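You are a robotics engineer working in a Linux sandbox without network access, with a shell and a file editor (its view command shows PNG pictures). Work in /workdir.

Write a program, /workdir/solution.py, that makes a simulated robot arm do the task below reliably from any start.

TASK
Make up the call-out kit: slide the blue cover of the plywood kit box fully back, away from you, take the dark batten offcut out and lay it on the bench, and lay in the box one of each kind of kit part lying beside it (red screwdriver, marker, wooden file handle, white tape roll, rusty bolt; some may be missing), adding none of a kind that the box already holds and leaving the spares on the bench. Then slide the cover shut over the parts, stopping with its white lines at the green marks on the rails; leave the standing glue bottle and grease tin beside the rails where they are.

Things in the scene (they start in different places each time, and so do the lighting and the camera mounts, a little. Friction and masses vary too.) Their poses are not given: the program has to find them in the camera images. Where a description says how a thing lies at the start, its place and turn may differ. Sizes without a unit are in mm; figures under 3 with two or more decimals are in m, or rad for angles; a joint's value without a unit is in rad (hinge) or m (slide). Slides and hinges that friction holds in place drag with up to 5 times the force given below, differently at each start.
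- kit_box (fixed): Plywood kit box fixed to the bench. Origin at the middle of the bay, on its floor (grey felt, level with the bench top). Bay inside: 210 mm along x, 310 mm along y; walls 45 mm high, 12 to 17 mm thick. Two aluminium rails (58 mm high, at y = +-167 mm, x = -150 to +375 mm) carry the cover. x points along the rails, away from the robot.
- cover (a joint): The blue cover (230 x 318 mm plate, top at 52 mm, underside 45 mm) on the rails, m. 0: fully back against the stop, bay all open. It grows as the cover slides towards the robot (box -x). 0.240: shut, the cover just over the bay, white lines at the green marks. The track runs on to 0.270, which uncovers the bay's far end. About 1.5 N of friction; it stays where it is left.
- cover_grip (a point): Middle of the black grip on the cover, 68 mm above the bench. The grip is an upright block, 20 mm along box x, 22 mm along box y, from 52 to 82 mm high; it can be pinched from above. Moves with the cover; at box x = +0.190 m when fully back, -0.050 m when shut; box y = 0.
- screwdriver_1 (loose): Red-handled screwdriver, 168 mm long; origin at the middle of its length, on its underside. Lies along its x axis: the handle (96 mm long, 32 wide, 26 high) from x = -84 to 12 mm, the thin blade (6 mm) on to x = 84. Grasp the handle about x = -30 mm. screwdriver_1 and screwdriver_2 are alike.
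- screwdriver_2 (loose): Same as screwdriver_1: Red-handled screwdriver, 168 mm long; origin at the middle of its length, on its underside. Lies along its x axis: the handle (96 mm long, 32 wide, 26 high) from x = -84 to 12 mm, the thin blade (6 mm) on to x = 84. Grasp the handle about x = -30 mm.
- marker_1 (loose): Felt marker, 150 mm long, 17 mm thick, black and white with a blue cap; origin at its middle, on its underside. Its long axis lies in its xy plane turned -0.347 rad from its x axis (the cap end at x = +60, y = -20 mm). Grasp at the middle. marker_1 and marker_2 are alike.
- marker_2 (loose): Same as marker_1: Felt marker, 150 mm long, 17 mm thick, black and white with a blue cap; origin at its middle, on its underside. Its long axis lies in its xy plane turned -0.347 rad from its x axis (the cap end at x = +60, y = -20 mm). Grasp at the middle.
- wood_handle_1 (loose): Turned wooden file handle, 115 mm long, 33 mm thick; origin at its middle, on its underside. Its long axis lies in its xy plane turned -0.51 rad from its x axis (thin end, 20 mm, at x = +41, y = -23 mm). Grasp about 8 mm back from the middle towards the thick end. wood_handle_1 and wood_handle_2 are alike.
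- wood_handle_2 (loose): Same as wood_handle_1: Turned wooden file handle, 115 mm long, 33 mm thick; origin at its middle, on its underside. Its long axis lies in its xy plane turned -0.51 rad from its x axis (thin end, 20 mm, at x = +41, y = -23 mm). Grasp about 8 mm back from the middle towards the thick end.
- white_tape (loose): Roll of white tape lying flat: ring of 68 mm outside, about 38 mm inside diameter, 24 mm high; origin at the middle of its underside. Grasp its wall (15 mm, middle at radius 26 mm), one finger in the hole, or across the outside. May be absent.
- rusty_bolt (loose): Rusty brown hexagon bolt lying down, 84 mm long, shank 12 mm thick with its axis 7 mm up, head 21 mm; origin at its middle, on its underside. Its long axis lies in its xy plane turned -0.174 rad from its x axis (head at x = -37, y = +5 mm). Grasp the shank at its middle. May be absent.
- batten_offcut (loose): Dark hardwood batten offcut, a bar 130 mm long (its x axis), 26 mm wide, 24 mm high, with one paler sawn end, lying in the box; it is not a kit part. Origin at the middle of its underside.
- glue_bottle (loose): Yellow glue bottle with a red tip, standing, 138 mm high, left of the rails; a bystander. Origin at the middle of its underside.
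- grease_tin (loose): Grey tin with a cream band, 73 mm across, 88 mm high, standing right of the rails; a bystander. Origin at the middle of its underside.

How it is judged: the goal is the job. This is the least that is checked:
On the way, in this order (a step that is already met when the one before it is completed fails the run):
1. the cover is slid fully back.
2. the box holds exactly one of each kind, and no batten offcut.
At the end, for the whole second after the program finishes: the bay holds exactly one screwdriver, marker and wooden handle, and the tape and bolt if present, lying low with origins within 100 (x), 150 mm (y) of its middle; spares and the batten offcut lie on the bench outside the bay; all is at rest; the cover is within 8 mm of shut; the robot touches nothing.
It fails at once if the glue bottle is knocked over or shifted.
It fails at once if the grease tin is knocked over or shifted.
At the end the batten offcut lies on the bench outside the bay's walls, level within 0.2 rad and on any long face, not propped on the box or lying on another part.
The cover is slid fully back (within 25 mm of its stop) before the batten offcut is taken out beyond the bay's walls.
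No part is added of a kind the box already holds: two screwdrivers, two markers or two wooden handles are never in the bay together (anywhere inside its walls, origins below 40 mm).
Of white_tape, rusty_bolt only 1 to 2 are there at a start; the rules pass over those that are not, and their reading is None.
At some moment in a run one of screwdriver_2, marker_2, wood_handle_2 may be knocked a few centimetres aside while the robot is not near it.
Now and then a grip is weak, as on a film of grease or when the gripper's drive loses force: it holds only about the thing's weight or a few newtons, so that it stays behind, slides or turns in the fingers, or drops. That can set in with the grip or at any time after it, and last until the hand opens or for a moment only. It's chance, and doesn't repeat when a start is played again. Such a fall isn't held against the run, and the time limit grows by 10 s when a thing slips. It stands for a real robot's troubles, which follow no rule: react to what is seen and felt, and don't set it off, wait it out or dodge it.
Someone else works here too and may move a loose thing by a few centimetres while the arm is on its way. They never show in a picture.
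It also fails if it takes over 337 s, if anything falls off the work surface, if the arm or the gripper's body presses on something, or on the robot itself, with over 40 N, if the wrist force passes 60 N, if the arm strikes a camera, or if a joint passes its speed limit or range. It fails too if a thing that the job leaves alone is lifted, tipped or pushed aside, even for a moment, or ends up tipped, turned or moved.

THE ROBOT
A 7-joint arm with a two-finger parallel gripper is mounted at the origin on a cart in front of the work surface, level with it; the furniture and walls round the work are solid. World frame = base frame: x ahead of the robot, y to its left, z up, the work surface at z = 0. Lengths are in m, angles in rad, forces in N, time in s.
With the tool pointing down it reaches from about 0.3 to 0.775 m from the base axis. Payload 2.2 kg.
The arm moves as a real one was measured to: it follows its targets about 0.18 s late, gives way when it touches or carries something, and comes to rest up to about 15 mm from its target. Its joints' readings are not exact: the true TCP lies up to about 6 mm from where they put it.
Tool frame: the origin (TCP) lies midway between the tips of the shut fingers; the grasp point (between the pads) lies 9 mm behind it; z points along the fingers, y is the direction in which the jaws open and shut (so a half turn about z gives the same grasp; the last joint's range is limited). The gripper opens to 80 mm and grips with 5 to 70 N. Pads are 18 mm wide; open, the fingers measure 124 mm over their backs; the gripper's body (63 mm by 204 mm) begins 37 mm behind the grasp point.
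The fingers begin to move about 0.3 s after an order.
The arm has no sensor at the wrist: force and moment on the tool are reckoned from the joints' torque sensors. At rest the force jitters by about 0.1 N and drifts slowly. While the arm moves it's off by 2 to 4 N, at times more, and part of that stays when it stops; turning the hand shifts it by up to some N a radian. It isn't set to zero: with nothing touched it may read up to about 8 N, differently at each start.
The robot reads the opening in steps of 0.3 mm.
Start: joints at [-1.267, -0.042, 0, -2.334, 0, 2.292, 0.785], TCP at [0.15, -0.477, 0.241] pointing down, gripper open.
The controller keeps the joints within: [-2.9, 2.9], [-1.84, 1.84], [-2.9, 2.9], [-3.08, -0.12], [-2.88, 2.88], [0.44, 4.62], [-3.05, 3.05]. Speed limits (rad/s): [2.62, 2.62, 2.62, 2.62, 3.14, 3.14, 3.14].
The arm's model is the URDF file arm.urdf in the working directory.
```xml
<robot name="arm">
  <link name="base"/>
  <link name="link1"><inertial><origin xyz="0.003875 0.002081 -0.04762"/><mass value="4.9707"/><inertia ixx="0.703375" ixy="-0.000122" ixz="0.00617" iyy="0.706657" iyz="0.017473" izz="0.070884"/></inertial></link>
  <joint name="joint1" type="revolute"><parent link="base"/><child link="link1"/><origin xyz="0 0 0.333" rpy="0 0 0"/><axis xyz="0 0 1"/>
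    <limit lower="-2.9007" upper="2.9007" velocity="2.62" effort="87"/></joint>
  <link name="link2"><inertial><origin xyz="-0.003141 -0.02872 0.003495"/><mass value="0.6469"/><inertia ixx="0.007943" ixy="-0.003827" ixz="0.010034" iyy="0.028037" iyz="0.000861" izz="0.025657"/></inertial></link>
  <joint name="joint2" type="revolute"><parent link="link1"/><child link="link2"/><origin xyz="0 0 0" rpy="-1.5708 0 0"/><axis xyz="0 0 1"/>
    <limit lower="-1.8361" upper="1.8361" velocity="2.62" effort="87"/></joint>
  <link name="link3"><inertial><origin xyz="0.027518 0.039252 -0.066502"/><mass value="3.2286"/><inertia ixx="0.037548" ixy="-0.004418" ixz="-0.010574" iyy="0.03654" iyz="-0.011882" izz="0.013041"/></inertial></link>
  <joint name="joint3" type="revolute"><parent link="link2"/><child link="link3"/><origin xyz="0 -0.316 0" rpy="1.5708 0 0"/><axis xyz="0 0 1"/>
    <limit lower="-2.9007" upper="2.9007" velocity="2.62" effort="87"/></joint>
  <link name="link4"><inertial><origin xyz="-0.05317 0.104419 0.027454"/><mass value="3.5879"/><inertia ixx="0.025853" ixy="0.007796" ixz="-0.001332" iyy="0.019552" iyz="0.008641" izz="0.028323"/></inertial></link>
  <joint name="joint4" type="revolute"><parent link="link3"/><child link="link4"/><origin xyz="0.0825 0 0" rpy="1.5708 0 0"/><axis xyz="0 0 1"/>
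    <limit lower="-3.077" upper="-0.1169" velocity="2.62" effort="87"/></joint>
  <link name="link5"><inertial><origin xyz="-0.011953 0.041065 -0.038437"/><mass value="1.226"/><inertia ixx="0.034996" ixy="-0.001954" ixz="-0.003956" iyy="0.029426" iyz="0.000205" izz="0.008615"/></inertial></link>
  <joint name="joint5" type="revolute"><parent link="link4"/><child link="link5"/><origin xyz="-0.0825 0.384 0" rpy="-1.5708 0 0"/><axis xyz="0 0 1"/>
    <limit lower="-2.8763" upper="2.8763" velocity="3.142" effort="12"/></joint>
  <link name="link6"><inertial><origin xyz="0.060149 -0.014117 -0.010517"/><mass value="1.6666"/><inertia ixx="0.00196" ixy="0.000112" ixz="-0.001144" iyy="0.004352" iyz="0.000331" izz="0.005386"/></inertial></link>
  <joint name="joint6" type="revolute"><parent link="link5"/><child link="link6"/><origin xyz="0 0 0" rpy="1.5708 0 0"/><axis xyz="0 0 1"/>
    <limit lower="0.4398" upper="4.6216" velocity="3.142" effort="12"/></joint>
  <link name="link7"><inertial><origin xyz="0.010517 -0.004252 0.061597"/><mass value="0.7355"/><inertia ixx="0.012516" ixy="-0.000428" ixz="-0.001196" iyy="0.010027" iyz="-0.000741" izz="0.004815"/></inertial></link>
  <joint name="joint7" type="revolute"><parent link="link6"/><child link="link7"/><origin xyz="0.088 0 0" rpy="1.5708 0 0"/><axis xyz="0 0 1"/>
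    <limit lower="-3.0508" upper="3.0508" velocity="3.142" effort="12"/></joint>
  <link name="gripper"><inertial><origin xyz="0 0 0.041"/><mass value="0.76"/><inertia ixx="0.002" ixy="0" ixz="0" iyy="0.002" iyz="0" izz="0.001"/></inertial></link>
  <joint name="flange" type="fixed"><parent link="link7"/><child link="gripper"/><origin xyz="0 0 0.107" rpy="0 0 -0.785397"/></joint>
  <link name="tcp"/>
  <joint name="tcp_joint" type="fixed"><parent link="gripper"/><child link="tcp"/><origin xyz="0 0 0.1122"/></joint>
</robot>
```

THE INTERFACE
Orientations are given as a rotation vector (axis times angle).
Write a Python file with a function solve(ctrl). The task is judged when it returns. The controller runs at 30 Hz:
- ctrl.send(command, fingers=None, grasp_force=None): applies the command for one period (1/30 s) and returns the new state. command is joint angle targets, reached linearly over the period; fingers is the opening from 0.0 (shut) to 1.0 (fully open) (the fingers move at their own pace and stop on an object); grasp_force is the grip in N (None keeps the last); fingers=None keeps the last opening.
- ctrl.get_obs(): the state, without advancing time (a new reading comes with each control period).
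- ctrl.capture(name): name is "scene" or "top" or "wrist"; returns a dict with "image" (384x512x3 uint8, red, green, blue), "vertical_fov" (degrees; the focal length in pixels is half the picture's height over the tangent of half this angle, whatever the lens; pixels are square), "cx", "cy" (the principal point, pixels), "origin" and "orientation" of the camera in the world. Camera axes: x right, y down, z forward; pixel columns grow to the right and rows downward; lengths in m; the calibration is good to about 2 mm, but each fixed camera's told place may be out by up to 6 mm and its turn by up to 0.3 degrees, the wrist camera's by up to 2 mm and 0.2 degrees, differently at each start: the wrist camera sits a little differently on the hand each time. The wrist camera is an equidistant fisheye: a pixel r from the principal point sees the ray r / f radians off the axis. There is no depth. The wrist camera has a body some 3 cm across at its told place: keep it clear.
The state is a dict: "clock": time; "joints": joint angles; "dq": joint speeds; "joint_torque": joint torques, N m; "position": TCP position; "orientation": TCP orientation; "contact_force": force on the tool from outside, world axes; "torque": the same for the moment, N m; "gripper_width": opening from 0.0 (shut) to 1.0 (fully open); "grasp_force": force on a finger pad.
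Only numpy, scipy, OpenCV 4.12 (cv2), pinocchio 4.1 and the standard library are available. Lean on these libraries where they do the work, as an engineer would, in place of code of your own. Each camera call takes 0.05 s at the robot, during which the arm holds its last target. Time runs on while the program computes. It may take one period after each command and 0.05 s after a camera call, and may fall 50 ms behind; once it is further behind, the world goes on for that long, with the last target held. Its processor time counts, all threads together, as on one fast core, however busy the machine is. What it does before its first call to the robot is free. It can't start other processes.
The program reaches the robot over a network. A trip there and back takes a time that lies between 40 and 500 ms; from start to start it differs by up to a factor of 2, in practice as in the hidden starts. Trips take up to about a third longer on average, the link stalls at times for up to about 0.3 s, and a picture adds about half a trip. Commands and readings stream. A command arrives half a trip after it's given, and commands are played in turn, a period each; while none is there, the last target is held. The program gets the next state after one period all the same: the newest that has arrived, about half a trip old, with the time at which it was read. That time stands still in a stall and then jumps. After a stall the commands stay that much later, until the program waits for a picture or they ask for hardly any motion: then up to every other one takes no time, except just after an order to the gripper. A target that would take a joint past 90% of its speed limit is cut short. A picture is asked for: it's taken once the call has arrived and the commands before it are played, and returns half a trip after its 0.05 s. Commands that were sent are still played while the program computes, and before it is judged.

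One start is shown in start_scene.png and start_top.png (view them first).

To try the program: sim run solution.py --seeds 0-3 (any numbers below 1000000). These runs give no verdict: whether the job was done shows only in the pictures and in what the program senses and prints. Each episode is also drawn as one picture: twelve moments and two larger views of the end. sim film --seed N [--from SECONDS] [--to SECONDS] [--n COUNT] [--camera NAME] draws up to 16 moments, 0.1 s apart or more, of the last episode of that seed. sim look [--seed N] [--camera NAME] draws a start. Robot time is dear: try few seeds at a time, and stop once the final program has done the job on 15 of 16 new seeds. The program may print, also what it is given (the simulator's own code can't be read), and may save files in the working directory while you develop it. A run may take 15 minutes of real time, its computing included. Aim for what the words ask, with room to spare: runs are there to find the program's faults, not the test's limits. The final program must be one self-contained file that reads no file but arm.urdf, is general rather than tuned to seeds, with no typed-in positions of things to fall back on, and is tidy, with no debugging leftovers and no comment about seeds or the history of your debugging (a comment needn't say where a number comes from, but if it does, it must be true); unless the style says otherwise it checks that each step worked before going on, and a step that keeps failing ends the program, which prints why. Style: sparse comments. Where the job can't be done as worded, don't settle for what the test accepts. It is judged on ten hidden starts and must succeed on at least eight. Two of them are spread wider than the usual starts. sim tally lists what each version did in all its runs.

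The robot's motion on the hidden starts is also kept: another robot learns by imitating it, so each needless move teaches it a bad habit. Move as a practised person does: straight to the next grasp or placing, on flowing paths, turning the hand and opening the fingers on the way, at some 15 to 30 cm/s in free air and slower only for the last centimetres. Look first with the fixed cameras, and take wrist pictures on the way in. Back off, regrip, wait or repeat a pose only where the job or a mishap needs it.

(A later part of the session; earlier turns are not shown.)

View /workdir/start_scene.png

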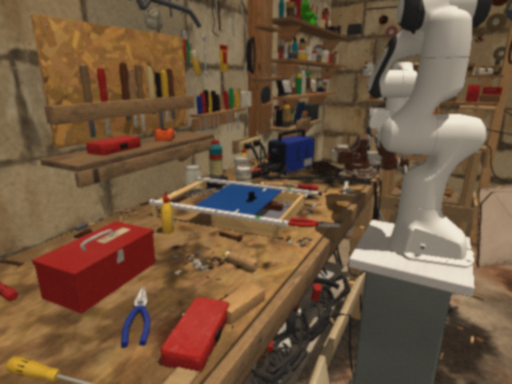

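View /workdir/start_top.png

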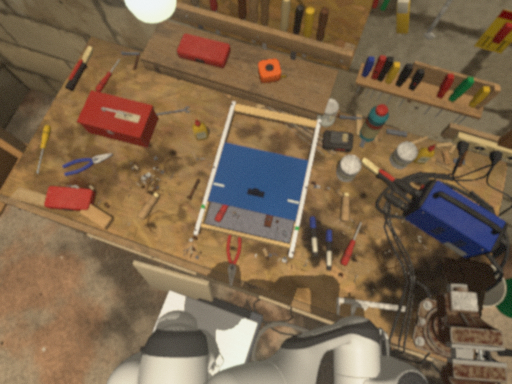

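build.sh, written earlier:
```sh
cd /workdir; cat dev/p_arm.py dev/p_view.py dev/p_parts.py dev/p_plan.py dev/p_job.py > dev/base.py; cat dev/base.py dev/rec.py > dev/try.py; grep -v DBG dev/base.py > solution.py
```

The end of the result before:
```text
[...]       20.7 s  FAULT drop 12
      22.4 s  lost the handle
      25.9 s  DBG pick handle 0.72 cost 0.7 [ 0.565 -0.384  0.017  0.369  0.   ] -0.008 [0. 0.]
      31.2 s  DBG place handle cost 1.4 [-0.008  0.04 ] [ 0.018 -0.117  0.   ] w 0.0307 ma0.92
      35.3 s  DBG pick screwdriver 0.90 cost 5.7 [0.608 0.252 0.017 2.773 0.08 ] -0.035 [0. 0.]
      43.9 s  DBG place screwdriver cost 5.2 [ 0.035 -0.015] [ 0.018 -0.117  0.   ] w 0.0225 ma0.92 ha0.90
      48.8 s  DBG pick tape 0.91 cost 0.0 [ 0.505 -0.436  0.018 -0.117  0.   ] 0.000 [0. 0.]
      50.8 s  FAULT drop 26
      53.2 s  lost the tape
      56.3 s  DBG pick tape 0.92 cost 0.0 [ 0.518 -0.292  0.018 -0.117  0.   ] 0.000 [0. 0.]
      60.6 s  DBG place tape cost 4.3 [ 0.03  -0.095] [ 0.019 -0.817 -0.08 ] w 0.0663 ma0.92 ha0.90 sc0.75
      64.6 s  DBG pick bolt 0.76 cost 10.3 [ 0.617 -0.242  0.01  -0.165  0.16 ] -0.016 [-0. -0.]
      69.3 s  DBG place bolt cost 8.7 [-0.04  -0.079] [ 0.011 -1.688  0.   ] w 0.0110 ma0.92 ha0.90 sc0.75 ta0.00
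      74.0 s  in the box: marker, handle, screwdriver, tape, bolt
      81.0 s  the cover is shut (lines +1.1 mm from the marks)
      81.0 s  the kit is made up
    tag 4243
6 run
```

```bash
cd /workdir; cat > dev/ends.py <<'E'
from lib import *
import sys,os
ims=[]
for s in sys.argv[1:]:
    f=max(glob.glob(f'pics/film_*_{s}.png'),key=os.path.getmtime); im=cv2.imread(f)[675:,600:][100:400,100:520]; im=cv2.resize(im,(588,420)); cv2.putText(im,s,(5,25),0,.9,(255,255,255),2); ims.append(im)
ims+=[ims[0]*0]*(-len(ims)%3)
cv2.imwrite('pics/b.png',np.vstack([np.hstack(ims[i:i+3]) for i in range(0,len(ims),3)]))
E
python3 dev/ends.py 13 14 15 16 17 18; python3 dev/show.py 5764:-2 1722:-2 1550:-2 0790:-2,4,5,6,7 8189:-2 4243:-2 1550:3,4,5 1722:-4,-3 0790:1
```

View /workdir/pics/a.png

View /workdir/pics/b.png

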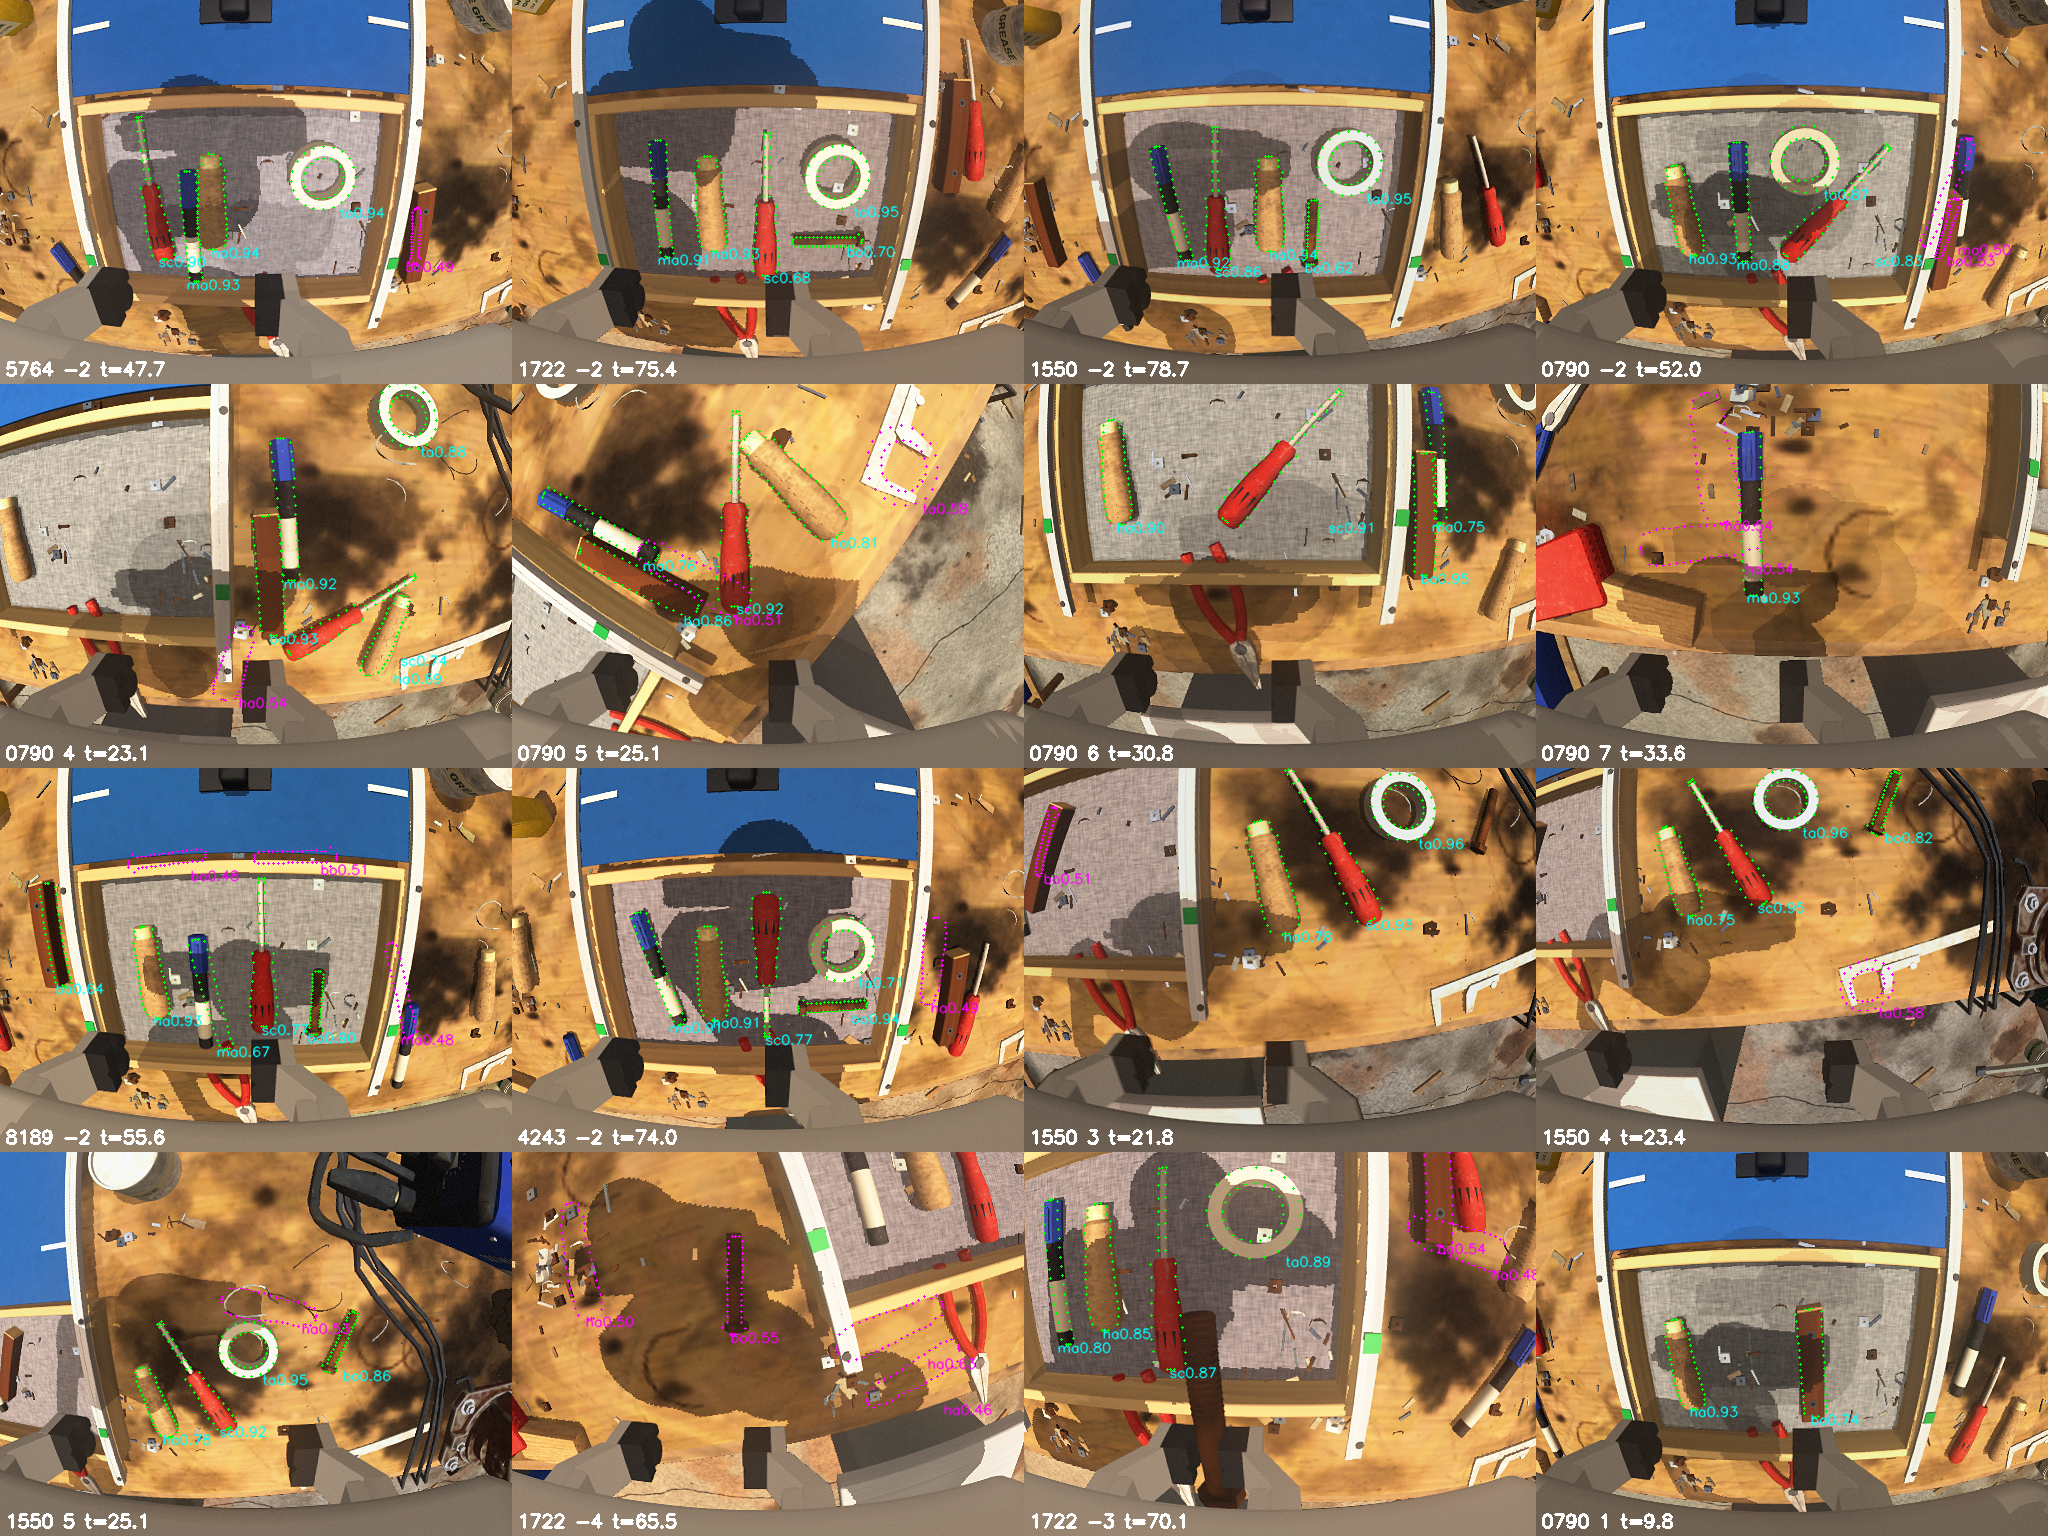

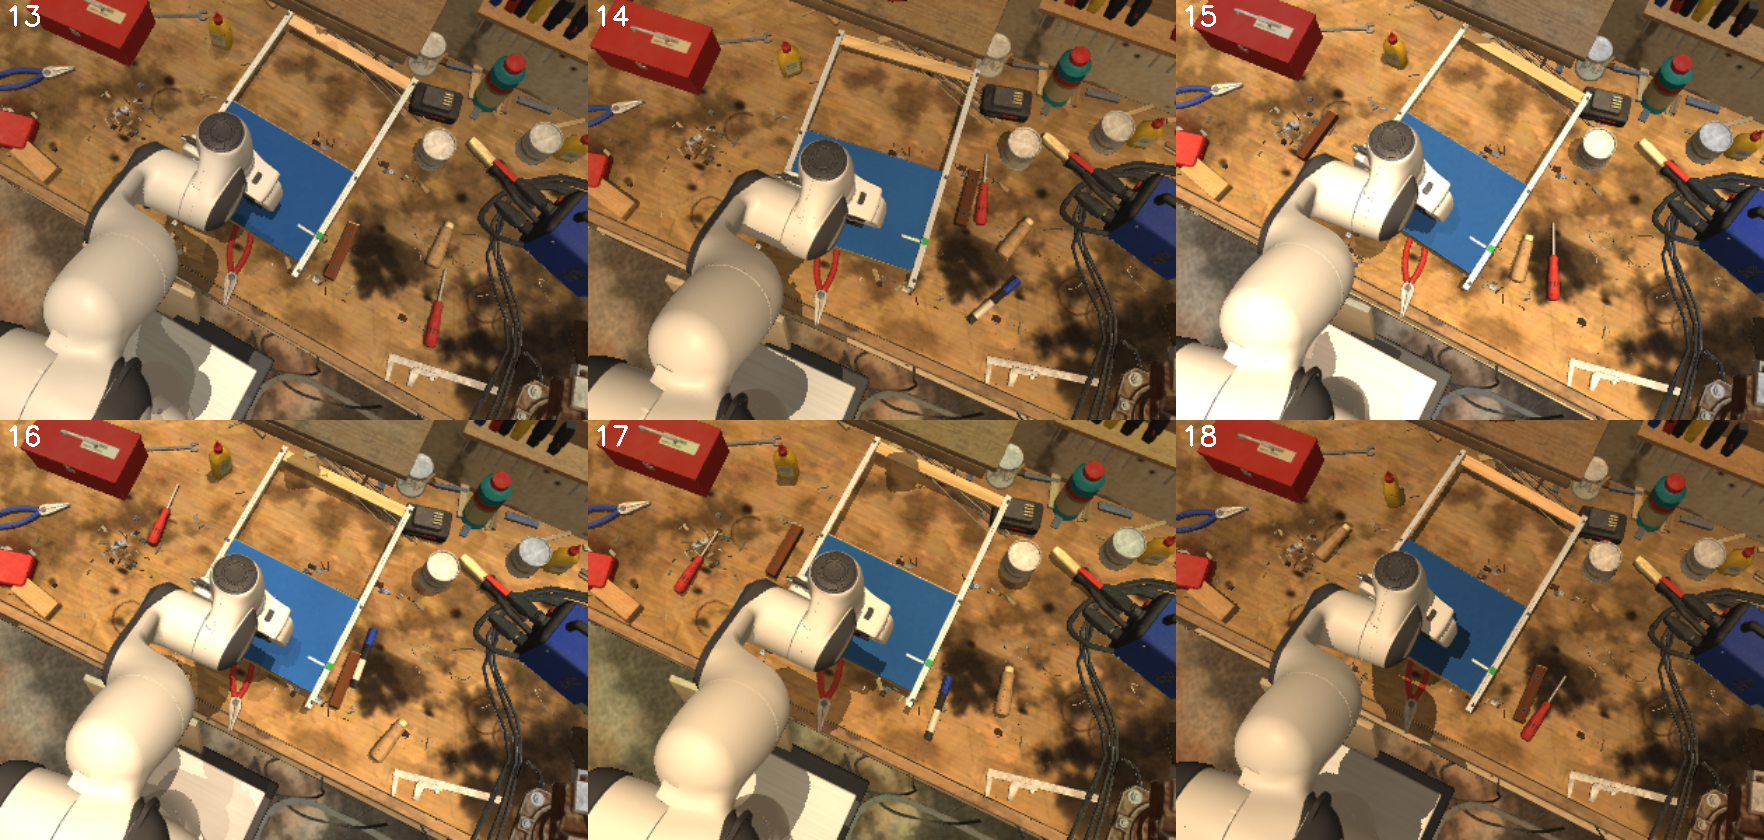

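```bash
cd /workdir; cat > dev/ev.py <<'E'
from lib import *
from base import *
from show import load
import collections,sys
R=collections.defaultdict(list)
for f in sorted(glob.glob('data/run_*.pkl')):
    tag=f[9:13]; log,vs,ts,b=load(tag); pics=[p for p in pickle.load(open(f,'rb'))[1] if p[0]=='wrist']
    for i,v in enumerate(vs[1:-1],1):
        if pics[i][2]['grasp_force']>3: continue
        P=Plan(v,b,v.tcp[:2],(.19,.24))
        for p in distinct(p for k in KINDS for p in P.find(k,.4)):
            if np.linalg.norm(p.xy-v.origin[:2])<.8*v.origin[2] and P.shows(p)>.8:
                c=v.plan(p.xy,(.09,.045),.0009,.003+p.kind.seen_at,p.yaw)[0][::-1,::-1].astype(np.uint8).copy()
                for x,y in p.kind.outline: cv2.circle(c,(int(50-y/.9),int(100-x/.9)),0,(0,255,0))
                cv2.putText(c,'%.2f'%p.score,(2,12),0,.5,(0,255,255),1); cv2.putText(c,f'{tag}:{i}',(2,195),0,.45,(0,255,255),1); R[p.kind].append((p.score,c))
rows=[]
for k in KINDS:
    L=sorted(R[k],key=lambda a:a[0]); n=sum(a[0]<k.enough[1] for a in L); print(k.name,len(L),n)
    lo=max(n-7,0); L=[a[1] for a in L[lo:lo+19]]; rows.append(np.hstack((L+[L[0]*0]*19)[:19]))
save('pics/a.png',np.vstack(rows))
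E
PYTHONPATH=dev python3 - <<'E'
from sub import sub
sub('dev/p_parts.py',('''        best = np.argsort(-scores.max(1))[:8]
        cells, angles = cells[best], turns[scores.argmax(1)[best]]
''','''        scores *= (scores >= np.roll(scores, 1, axis=1)) & (scores >= np.roll(scores, -1, axis=1))
        i, j = np.unravel_index(np.argsort(-scores, axis=None)[:12], scores.shape)
        cells, angles = cells[i], turns[j]
'''),("np.r_[cells[:5], cells[:5]], np.r_[angles[:5], angles[:5] + np.pi]","np.r_[cells, cells[:4]], np.r_[angles, angles[:4] + np.pi]"),
("0.0008 if wrist else 0.0016) + 6)","0.0008 if wrist else 0.0016) + (1 if wrist else 6))"))
E
sh dev/build.sh; OMP_NUM_THREADS=1 python3 dev/ev.py
```

View /workdir/pics/a.png

```text
screwdriver 79 2
marker 80 5
handle 417 346
tape 62 21
bolt 52 2
batten 54 2
```

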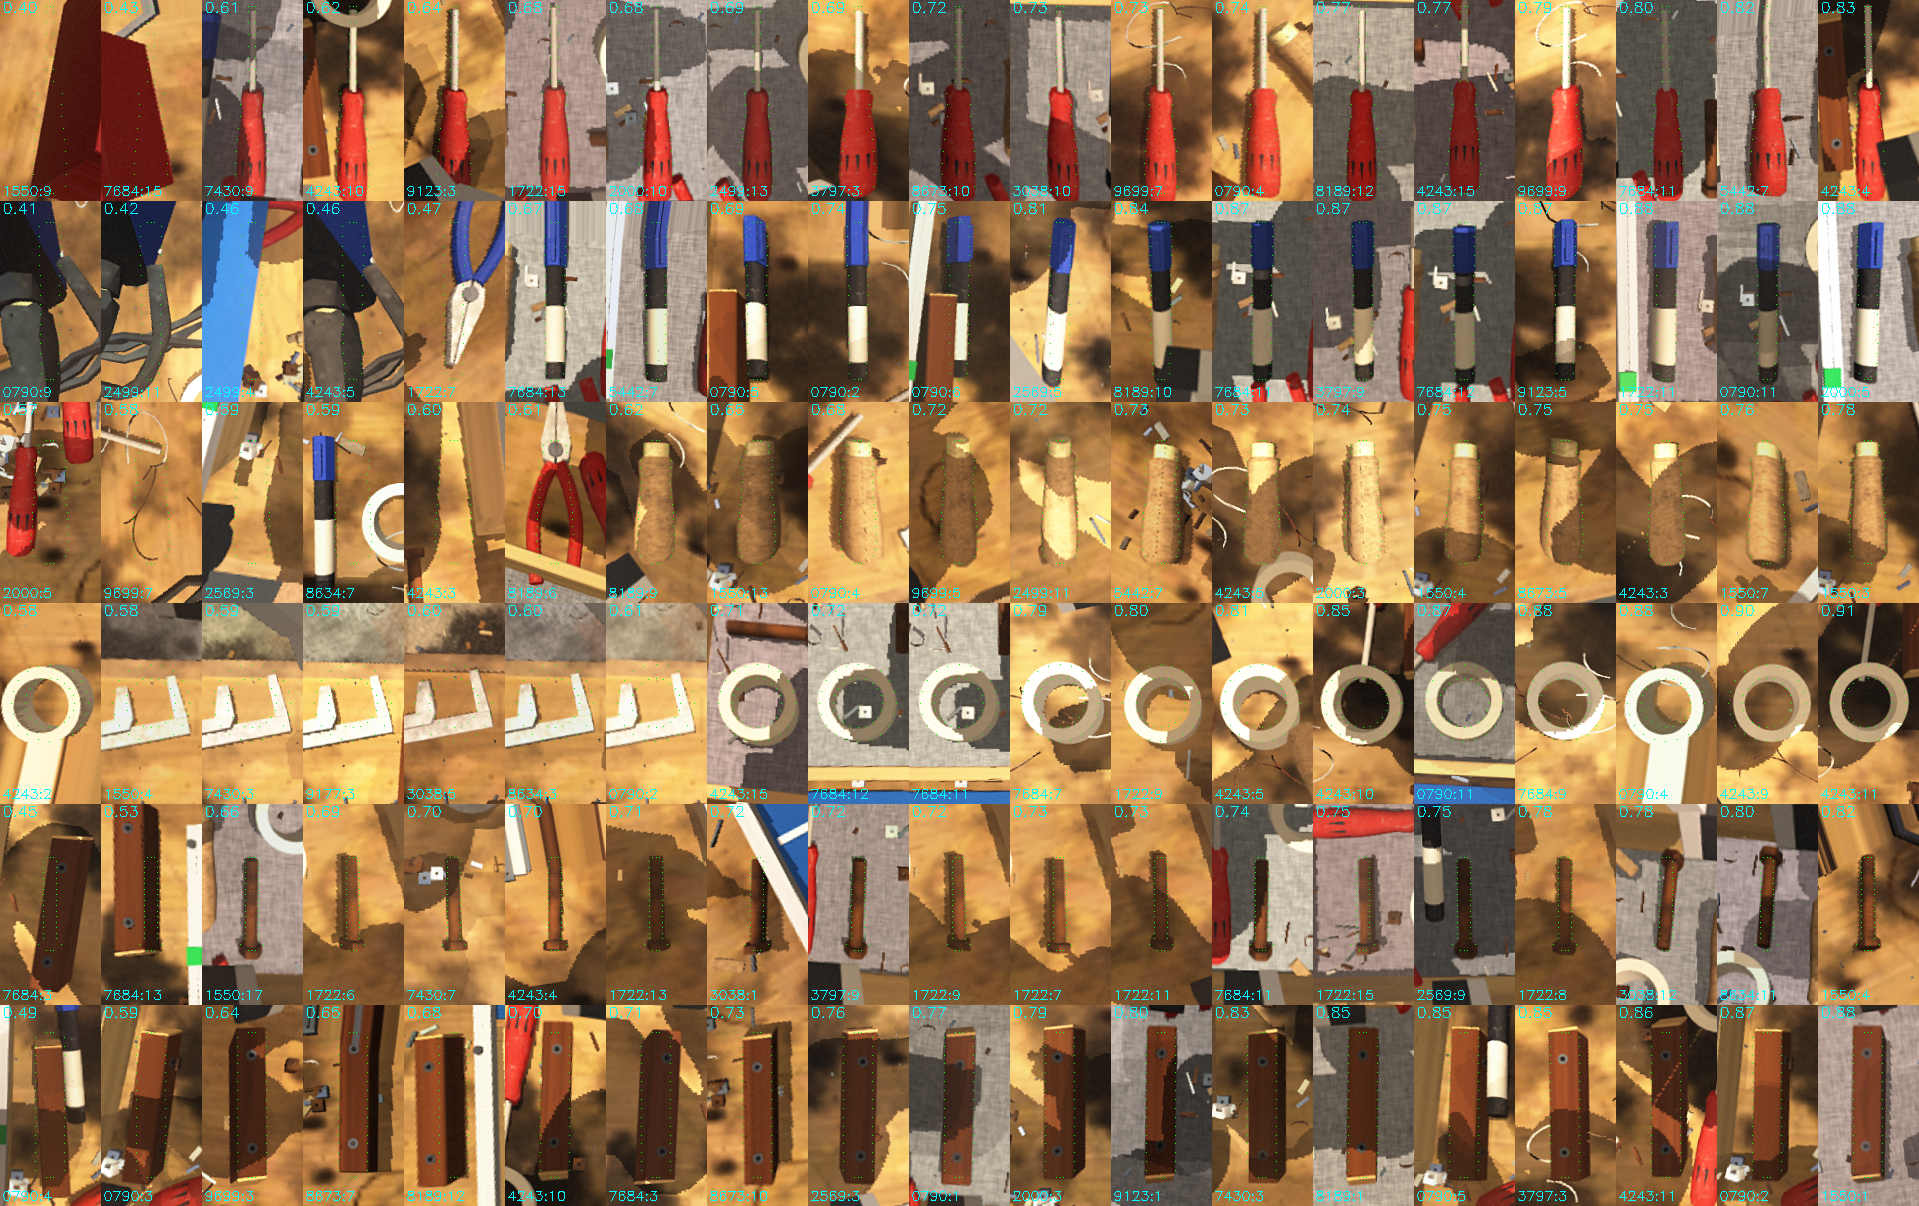

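```bash
cd /workdir; PYTHONPATH=dev python3 - <<'E'
from sub import sub
sub('dev/p_parts.py',("red = ramp(warm, 0.72, 0.9)","red = ramp(warm, 0.72, 0.9) * ramp(yellow - 0.35 * warm, 0.25, 0.12)"))
sub('dev/p_job.py',('''        parts = [part for part in parts if scene.in_bay(part)] or parts
''','''        parts = ([part for part in parts if scene.in_bay(part)]
                 or [part for part in parts if part is self.dropped and not scene.set_aside(part)] or parts)
'''),("        self.looked_from = None\n","        self.looked_from = self.dropped = None\n"),
('''        self.take_in(arm.look())
        return False
''','''        self.take_in(arm.look())
        self.dropped = next((part for part in scene.fresh if part.kind is hold.kind), None)
        return False
'''),("one that lies badly in the box, else","one that lies badly in the box or after a fall, else"))
E
sh dev/build.sh; OMP_NUM_THREADS=1 python3 dev/ev.py; python3 dev/v14.py 2>&1 | tail -3 | cut -c1-200;  (cat dev/base.py; echo "_MODES=['turn','turn','none']"; cat dev/fault.py dev/rec.py) > dev/tryf.py; sim run dev/tryf.py --seeds 19-22 | grep -v drawn | grep -v "DBG aim"
```

View /workdir/pics/a.png

```text
screwdriver 77 0
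marker 80 5
handle 417 346
tape 62 21
bolt 54 4
batten 54 2
    v=View(pickle.load(open(f,'rb'))['top']); b=Box.find(v); b.refine(v); S=Scene(b,find_bystanders(v,b)); P=Plan(v,b,np.array([.53,0]),(.27,.6))
                                                                            ~~~~~^^^^^^^^^^^^^^^^^^^^^^^^
TypeError: Scene.__init__() missing 1 required positional argument: 'bulky'
seed 19: ran (54.98 s, 1.24 s of it while the program computed)
  peaks (forces smoothed over 0.04 s; joint_speed as a share of its limit): {'wrist_N': 4.08, 'joint_speed': 0.33}; upsets: ['wood_handle_2 knocked at 10.6 s']
  printed:
       0.3 s  on the bench: marker, handle, bolt, handle, screwdriver, screwdriver
       9.6 s  the cover is back, 0 mm from its stop
       9.6 s  in the box: marker
       9.6 s  FAULT turn
       9.6 s  DBG pick batten 0.98 cost 0.0 [ 0.469 -0.025  0.016 -0.115  0.   ] 0.000 [0. 0.]
      14.2 s  DBG place batten cost -2.1 [ 0.04 -0.24] [ 0.017 -0.124  0.08 ] w 0.0257 ma0.92
      18.2 s  DBG pick screwdriver 0.92 cost 0.2 [ 0.371 -0.28   0.014 -0.275  0.   ] -0.035 [0. 0.]
      23.1 s  DBG place screwdriver cost 0.7 [-0.035  0.05 ] [ 0.015 -0.124  0.   ] w 0.0233 ma0.92
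      27.7 s  FAULT turn
      27.7 s  DBG pick handle 0.66 cost 0.1 [ 0.514  0.412  0.016 -0.03   0.   ] -0.008 [0. 0.]
      32.8 s  DBG place handle cost 4.9 [-0.008 -0.01 ] [ 0.017 -0.124  0.   ] w 0.0286 ma0.85 sc0.00
      37.7 s  DBG pick bolt 0.85 cost 0.1 [ 0.548 -0.406  0.007 -0.179  0.   ] -0.006 [0. 0.]
      42.7 s  DBG place bolt cost 5.5 [-0.046 -0.075] [ 0.011 -0.124 -0.16 ] w 0.0110 ma0.85 sc0.89 ha0.00
      46.6 s  in the box: marker, screwdriver, handle, bolt
      53.5 s  the cover is shut (lines +0.4 mm from the marks)
      53.5 s  the kit is made up
    tag 5881
seed 20: ran (56.51 s, 1.2 s of it while the program computed)
  peaks (forces smoothed over 0.04 s; joint_speed as a share of its limit): {'wrist_N': 12.34, 'joint_speed': 0.3}; upsets: ['screwdriver_2 was moved 26 mm at 25.2 s']
  printed:
       0.4 s  on the bench: tape, handle, marker, marker, screwdriver, screwdriver
      10.1 s  the cover is back, 0 mm from its stop
      10.1 s  in the box: handle
      10.1 s  DBG pick batten 0.81 cost 0.1 [ 0.485 -0.034  0.016 -0.05   0.   ] 0.000 [0. 0.]
      15.3 s  DBG place batten cost 1.7 [-0.12 -0.36] [ 0.017 -0.008  0.   ] w 0.0257 ha0.94
      19.1 s  FAULT turn
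      19.1 s  DBG pick marker 0.94 cost 0.3 [ 0.376 -0.293  0.009 -0.189  0.   ] 0.000 [0. 0.]
      24.3 s  DBG place marker cost 1.9 [-0.     0.035] [ 0.01  -0.008  0.   ] w 0.0160 ha0.94
      29.1 s  FAULT turn
      29.1 s  DBG pick screwdriver 0.88 cost 0.0 [ 0.47   0.395  0.014 -0.03   0.   ] -0.035 [0. 0.]
      34.6 s  DBG place screwdriver cost 5.2 [-0.035 -0.015] [ 0.015 -0.008  0.   ] w 0.0209 ha0.84 ma0.00
      39.1 s  DBG pick tape 0.98 cost 0.7 [ 0.547  0.257  0.017 -0.008 -0.08 ] 0.000 [0. 0.]
      44.0 s  DBG place tape cost 2.0 [ 0.04  -0.085] [ 0.018 -0.008 -0.08 ] w 0.0660 ha0.91 ma0.00 sc0.00
      47.9 s  in the box: handle, marker, screwdriver, tape
      55.0 s  the cover is shut (lines +1.6 mm from the marks)
      55.0 s  the kit is made up
    tag 2695
seed 21: ran (70.2 s, 2.01 s of it while the program computed)
  peaks (forces smoothed over 0.04 s; joint_speed as a share of its limit): {'wrist_N': 6.85, 'joint_speed': 0.42}; upsets: ['screwdriver_2 knocked at 35.0 s']
  printed:
       0.2 s  on the bench: tape, marker, marker, screwdriver, screwdriver, handle, bolt
       9.6 s  the cover is back, 0 mm from its stop
       9.6 s  in the box: handle
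       9.6 s  DBG pick batten 0.99 cost 0.0 [ 0.513 -0.035  0.016 -0.14   0.   ] 0.000 [0. 0.]
      15.1 s  DBG place batten cost 0.3 [ 0.08 -0.44] [ 0.017 -0.112  0.   ] w 0.0257 ha0.94
      19.2 s  FAULT turn
      19.2 s  DBG pick screwdriver 0.93 cost 0.0 [ 0.333 -0.28   0.014 -0.085  0.   ] -0.035 [0. 0.]
      24.0 s  DBG place screwdriver cost 1.7 [-0.035  0.035] [ 0.015 -0.112  0.   ] w 0.0251 ha0.94
      28.1 s  FAULT turn
      28.1 s  DBG pick marker 0.96 cost 2.8 [ 0.555  0.271  0.011 -0.189 -0.16 ] 0.000 [0. 0.]
      32.8 s  DBG place marker cost 5.6 [-0.   -0.02] [ 0.012 -0.112  0.   ] w 0.0179 ha0.89 sc0.00
      37.5 s  DBG pick tape 0.94 cost 0.6 [0.577 0.359 0.017 0.281 0.   ] 0.000 [0. 0.]
      42.6 s  DBG place tape cost 2.0 [ 0.05 -0.09] [ 0.018 -0.112 -0.08 ] w 0.0650 ha0.89 sc0.00 ma0.00
      46.5 s  FAULT turn
      46.5 s  DBG pick bolt 0.91 cost 5.4 [ 0.544 -0.254  0.009 -0.095  0.16 ] -0.006 [0. 0.]
      50.6 s  DBG place bolt cost 4.2 [-0.046 -0.065] [ 0.01  -0.112 -0.16 ] w 0.0176 ha0.84 sc0.88 ma0.00 ta0.94
      54.4 s  DBG pick screwdriver 0.88 cost 1.3 [ 0.507  0.04   0.014 -0.03   0.08 ] -0.035 [0. 0.]
      58.0 s  DBG place screwdriver cost 1.4 [-0.035  0.04 ] [ 0.015 -0.112  0.   ] w 0.0233 ha0.96 ma0.89 ta0.92 bo0.95
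      61.8 s  in the box: handle, marker, tape, bolt, screwdriver
      68.7 s  the cover is shut (lines +1.2 mm from the marks)
      68.7 s  the kit is made up
    tag 4321
seed 22: ran (62.99 s, 1.57 s of it while the program computed)
  peaks (forces smoothed over 0.04 s; joint_speed as a share of its limit): {'wrist_N': 11.8, 'joint_speed': 0.3}
  printed:
       0.2 s  on the bench: tape, bolt, marker, screwdriver, screwdriver, handle, handle
       9.3 s  the cover is back, 0 mm from its stop
       9.3 s  in the box: marker
       9.3 s  DBG pick batten 0.79 cost 0.1 [ 0.485 -0.042  0.015  0.099  0.   ] 0.000 [0. 0.]
      14.3 s  DBG place batten cost 1.4 [ 0.02 -0.34] [0.016 0.024 0.   ] w 0.0257 ma0.93
      17.8 s  FAULT turn
      17.8 s  DBG pick handle 0.71 cost 0.1 [ 0.527 -0.436  0.015  0.119  0.   ] -0.008 [0. 0.]
      23.0 s  DBG place handle cost 0.7 [-0.008  0.05 ] [0.016 0.024 0.   ] w 0.0310 ma0.93
      27.5 s  FAULT turn
      27.5 s  DBG pick screwdriver 0.87 cost 0.4 [ 0.475  0.397  0.013 -0.214  0.   ] -0.035 [0. 0.]
      32.8 s  DBG place screwdriver cost 4.9 [-0.035 -0.01 ] [0.014 0.024 0.   ] w 0.0209 ma0.90 ha0.00
      37.0 s  DBG pick tape 0.89 cost 0.7 [ 0.503  0.241  0.016  0.024 -0.08 ] 0.000 [0. 0.]
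      41.7 s  DBG place tape cost 2.0 [ 0.04  -0.085] [ 0.017  0.024 -0.08 ] w 0.0658 ma0.91 ha0.00 sc0.00
      46.2 s  DBG pick bolt 0.88 cost 0.9 [ 0.381 -0.375  0.006 -0.593  0.   ] -0.006 [0. 0.]
      50.9 s  DBG place bolt cost 7.7 [-0.046 -0.055] [ 0.007  0.024 -0.08 ] w 0.0110 ma0.84 ha0.92 sc0.00 ta0.95
      54.8 s  in the box: marker, handle, screwdriver, tape, bolt
      61.5 s  the cover is shut (lines +1.8 mm from the marks)
      61.5 s  the kit is made up
    tag 8530
4 run
```

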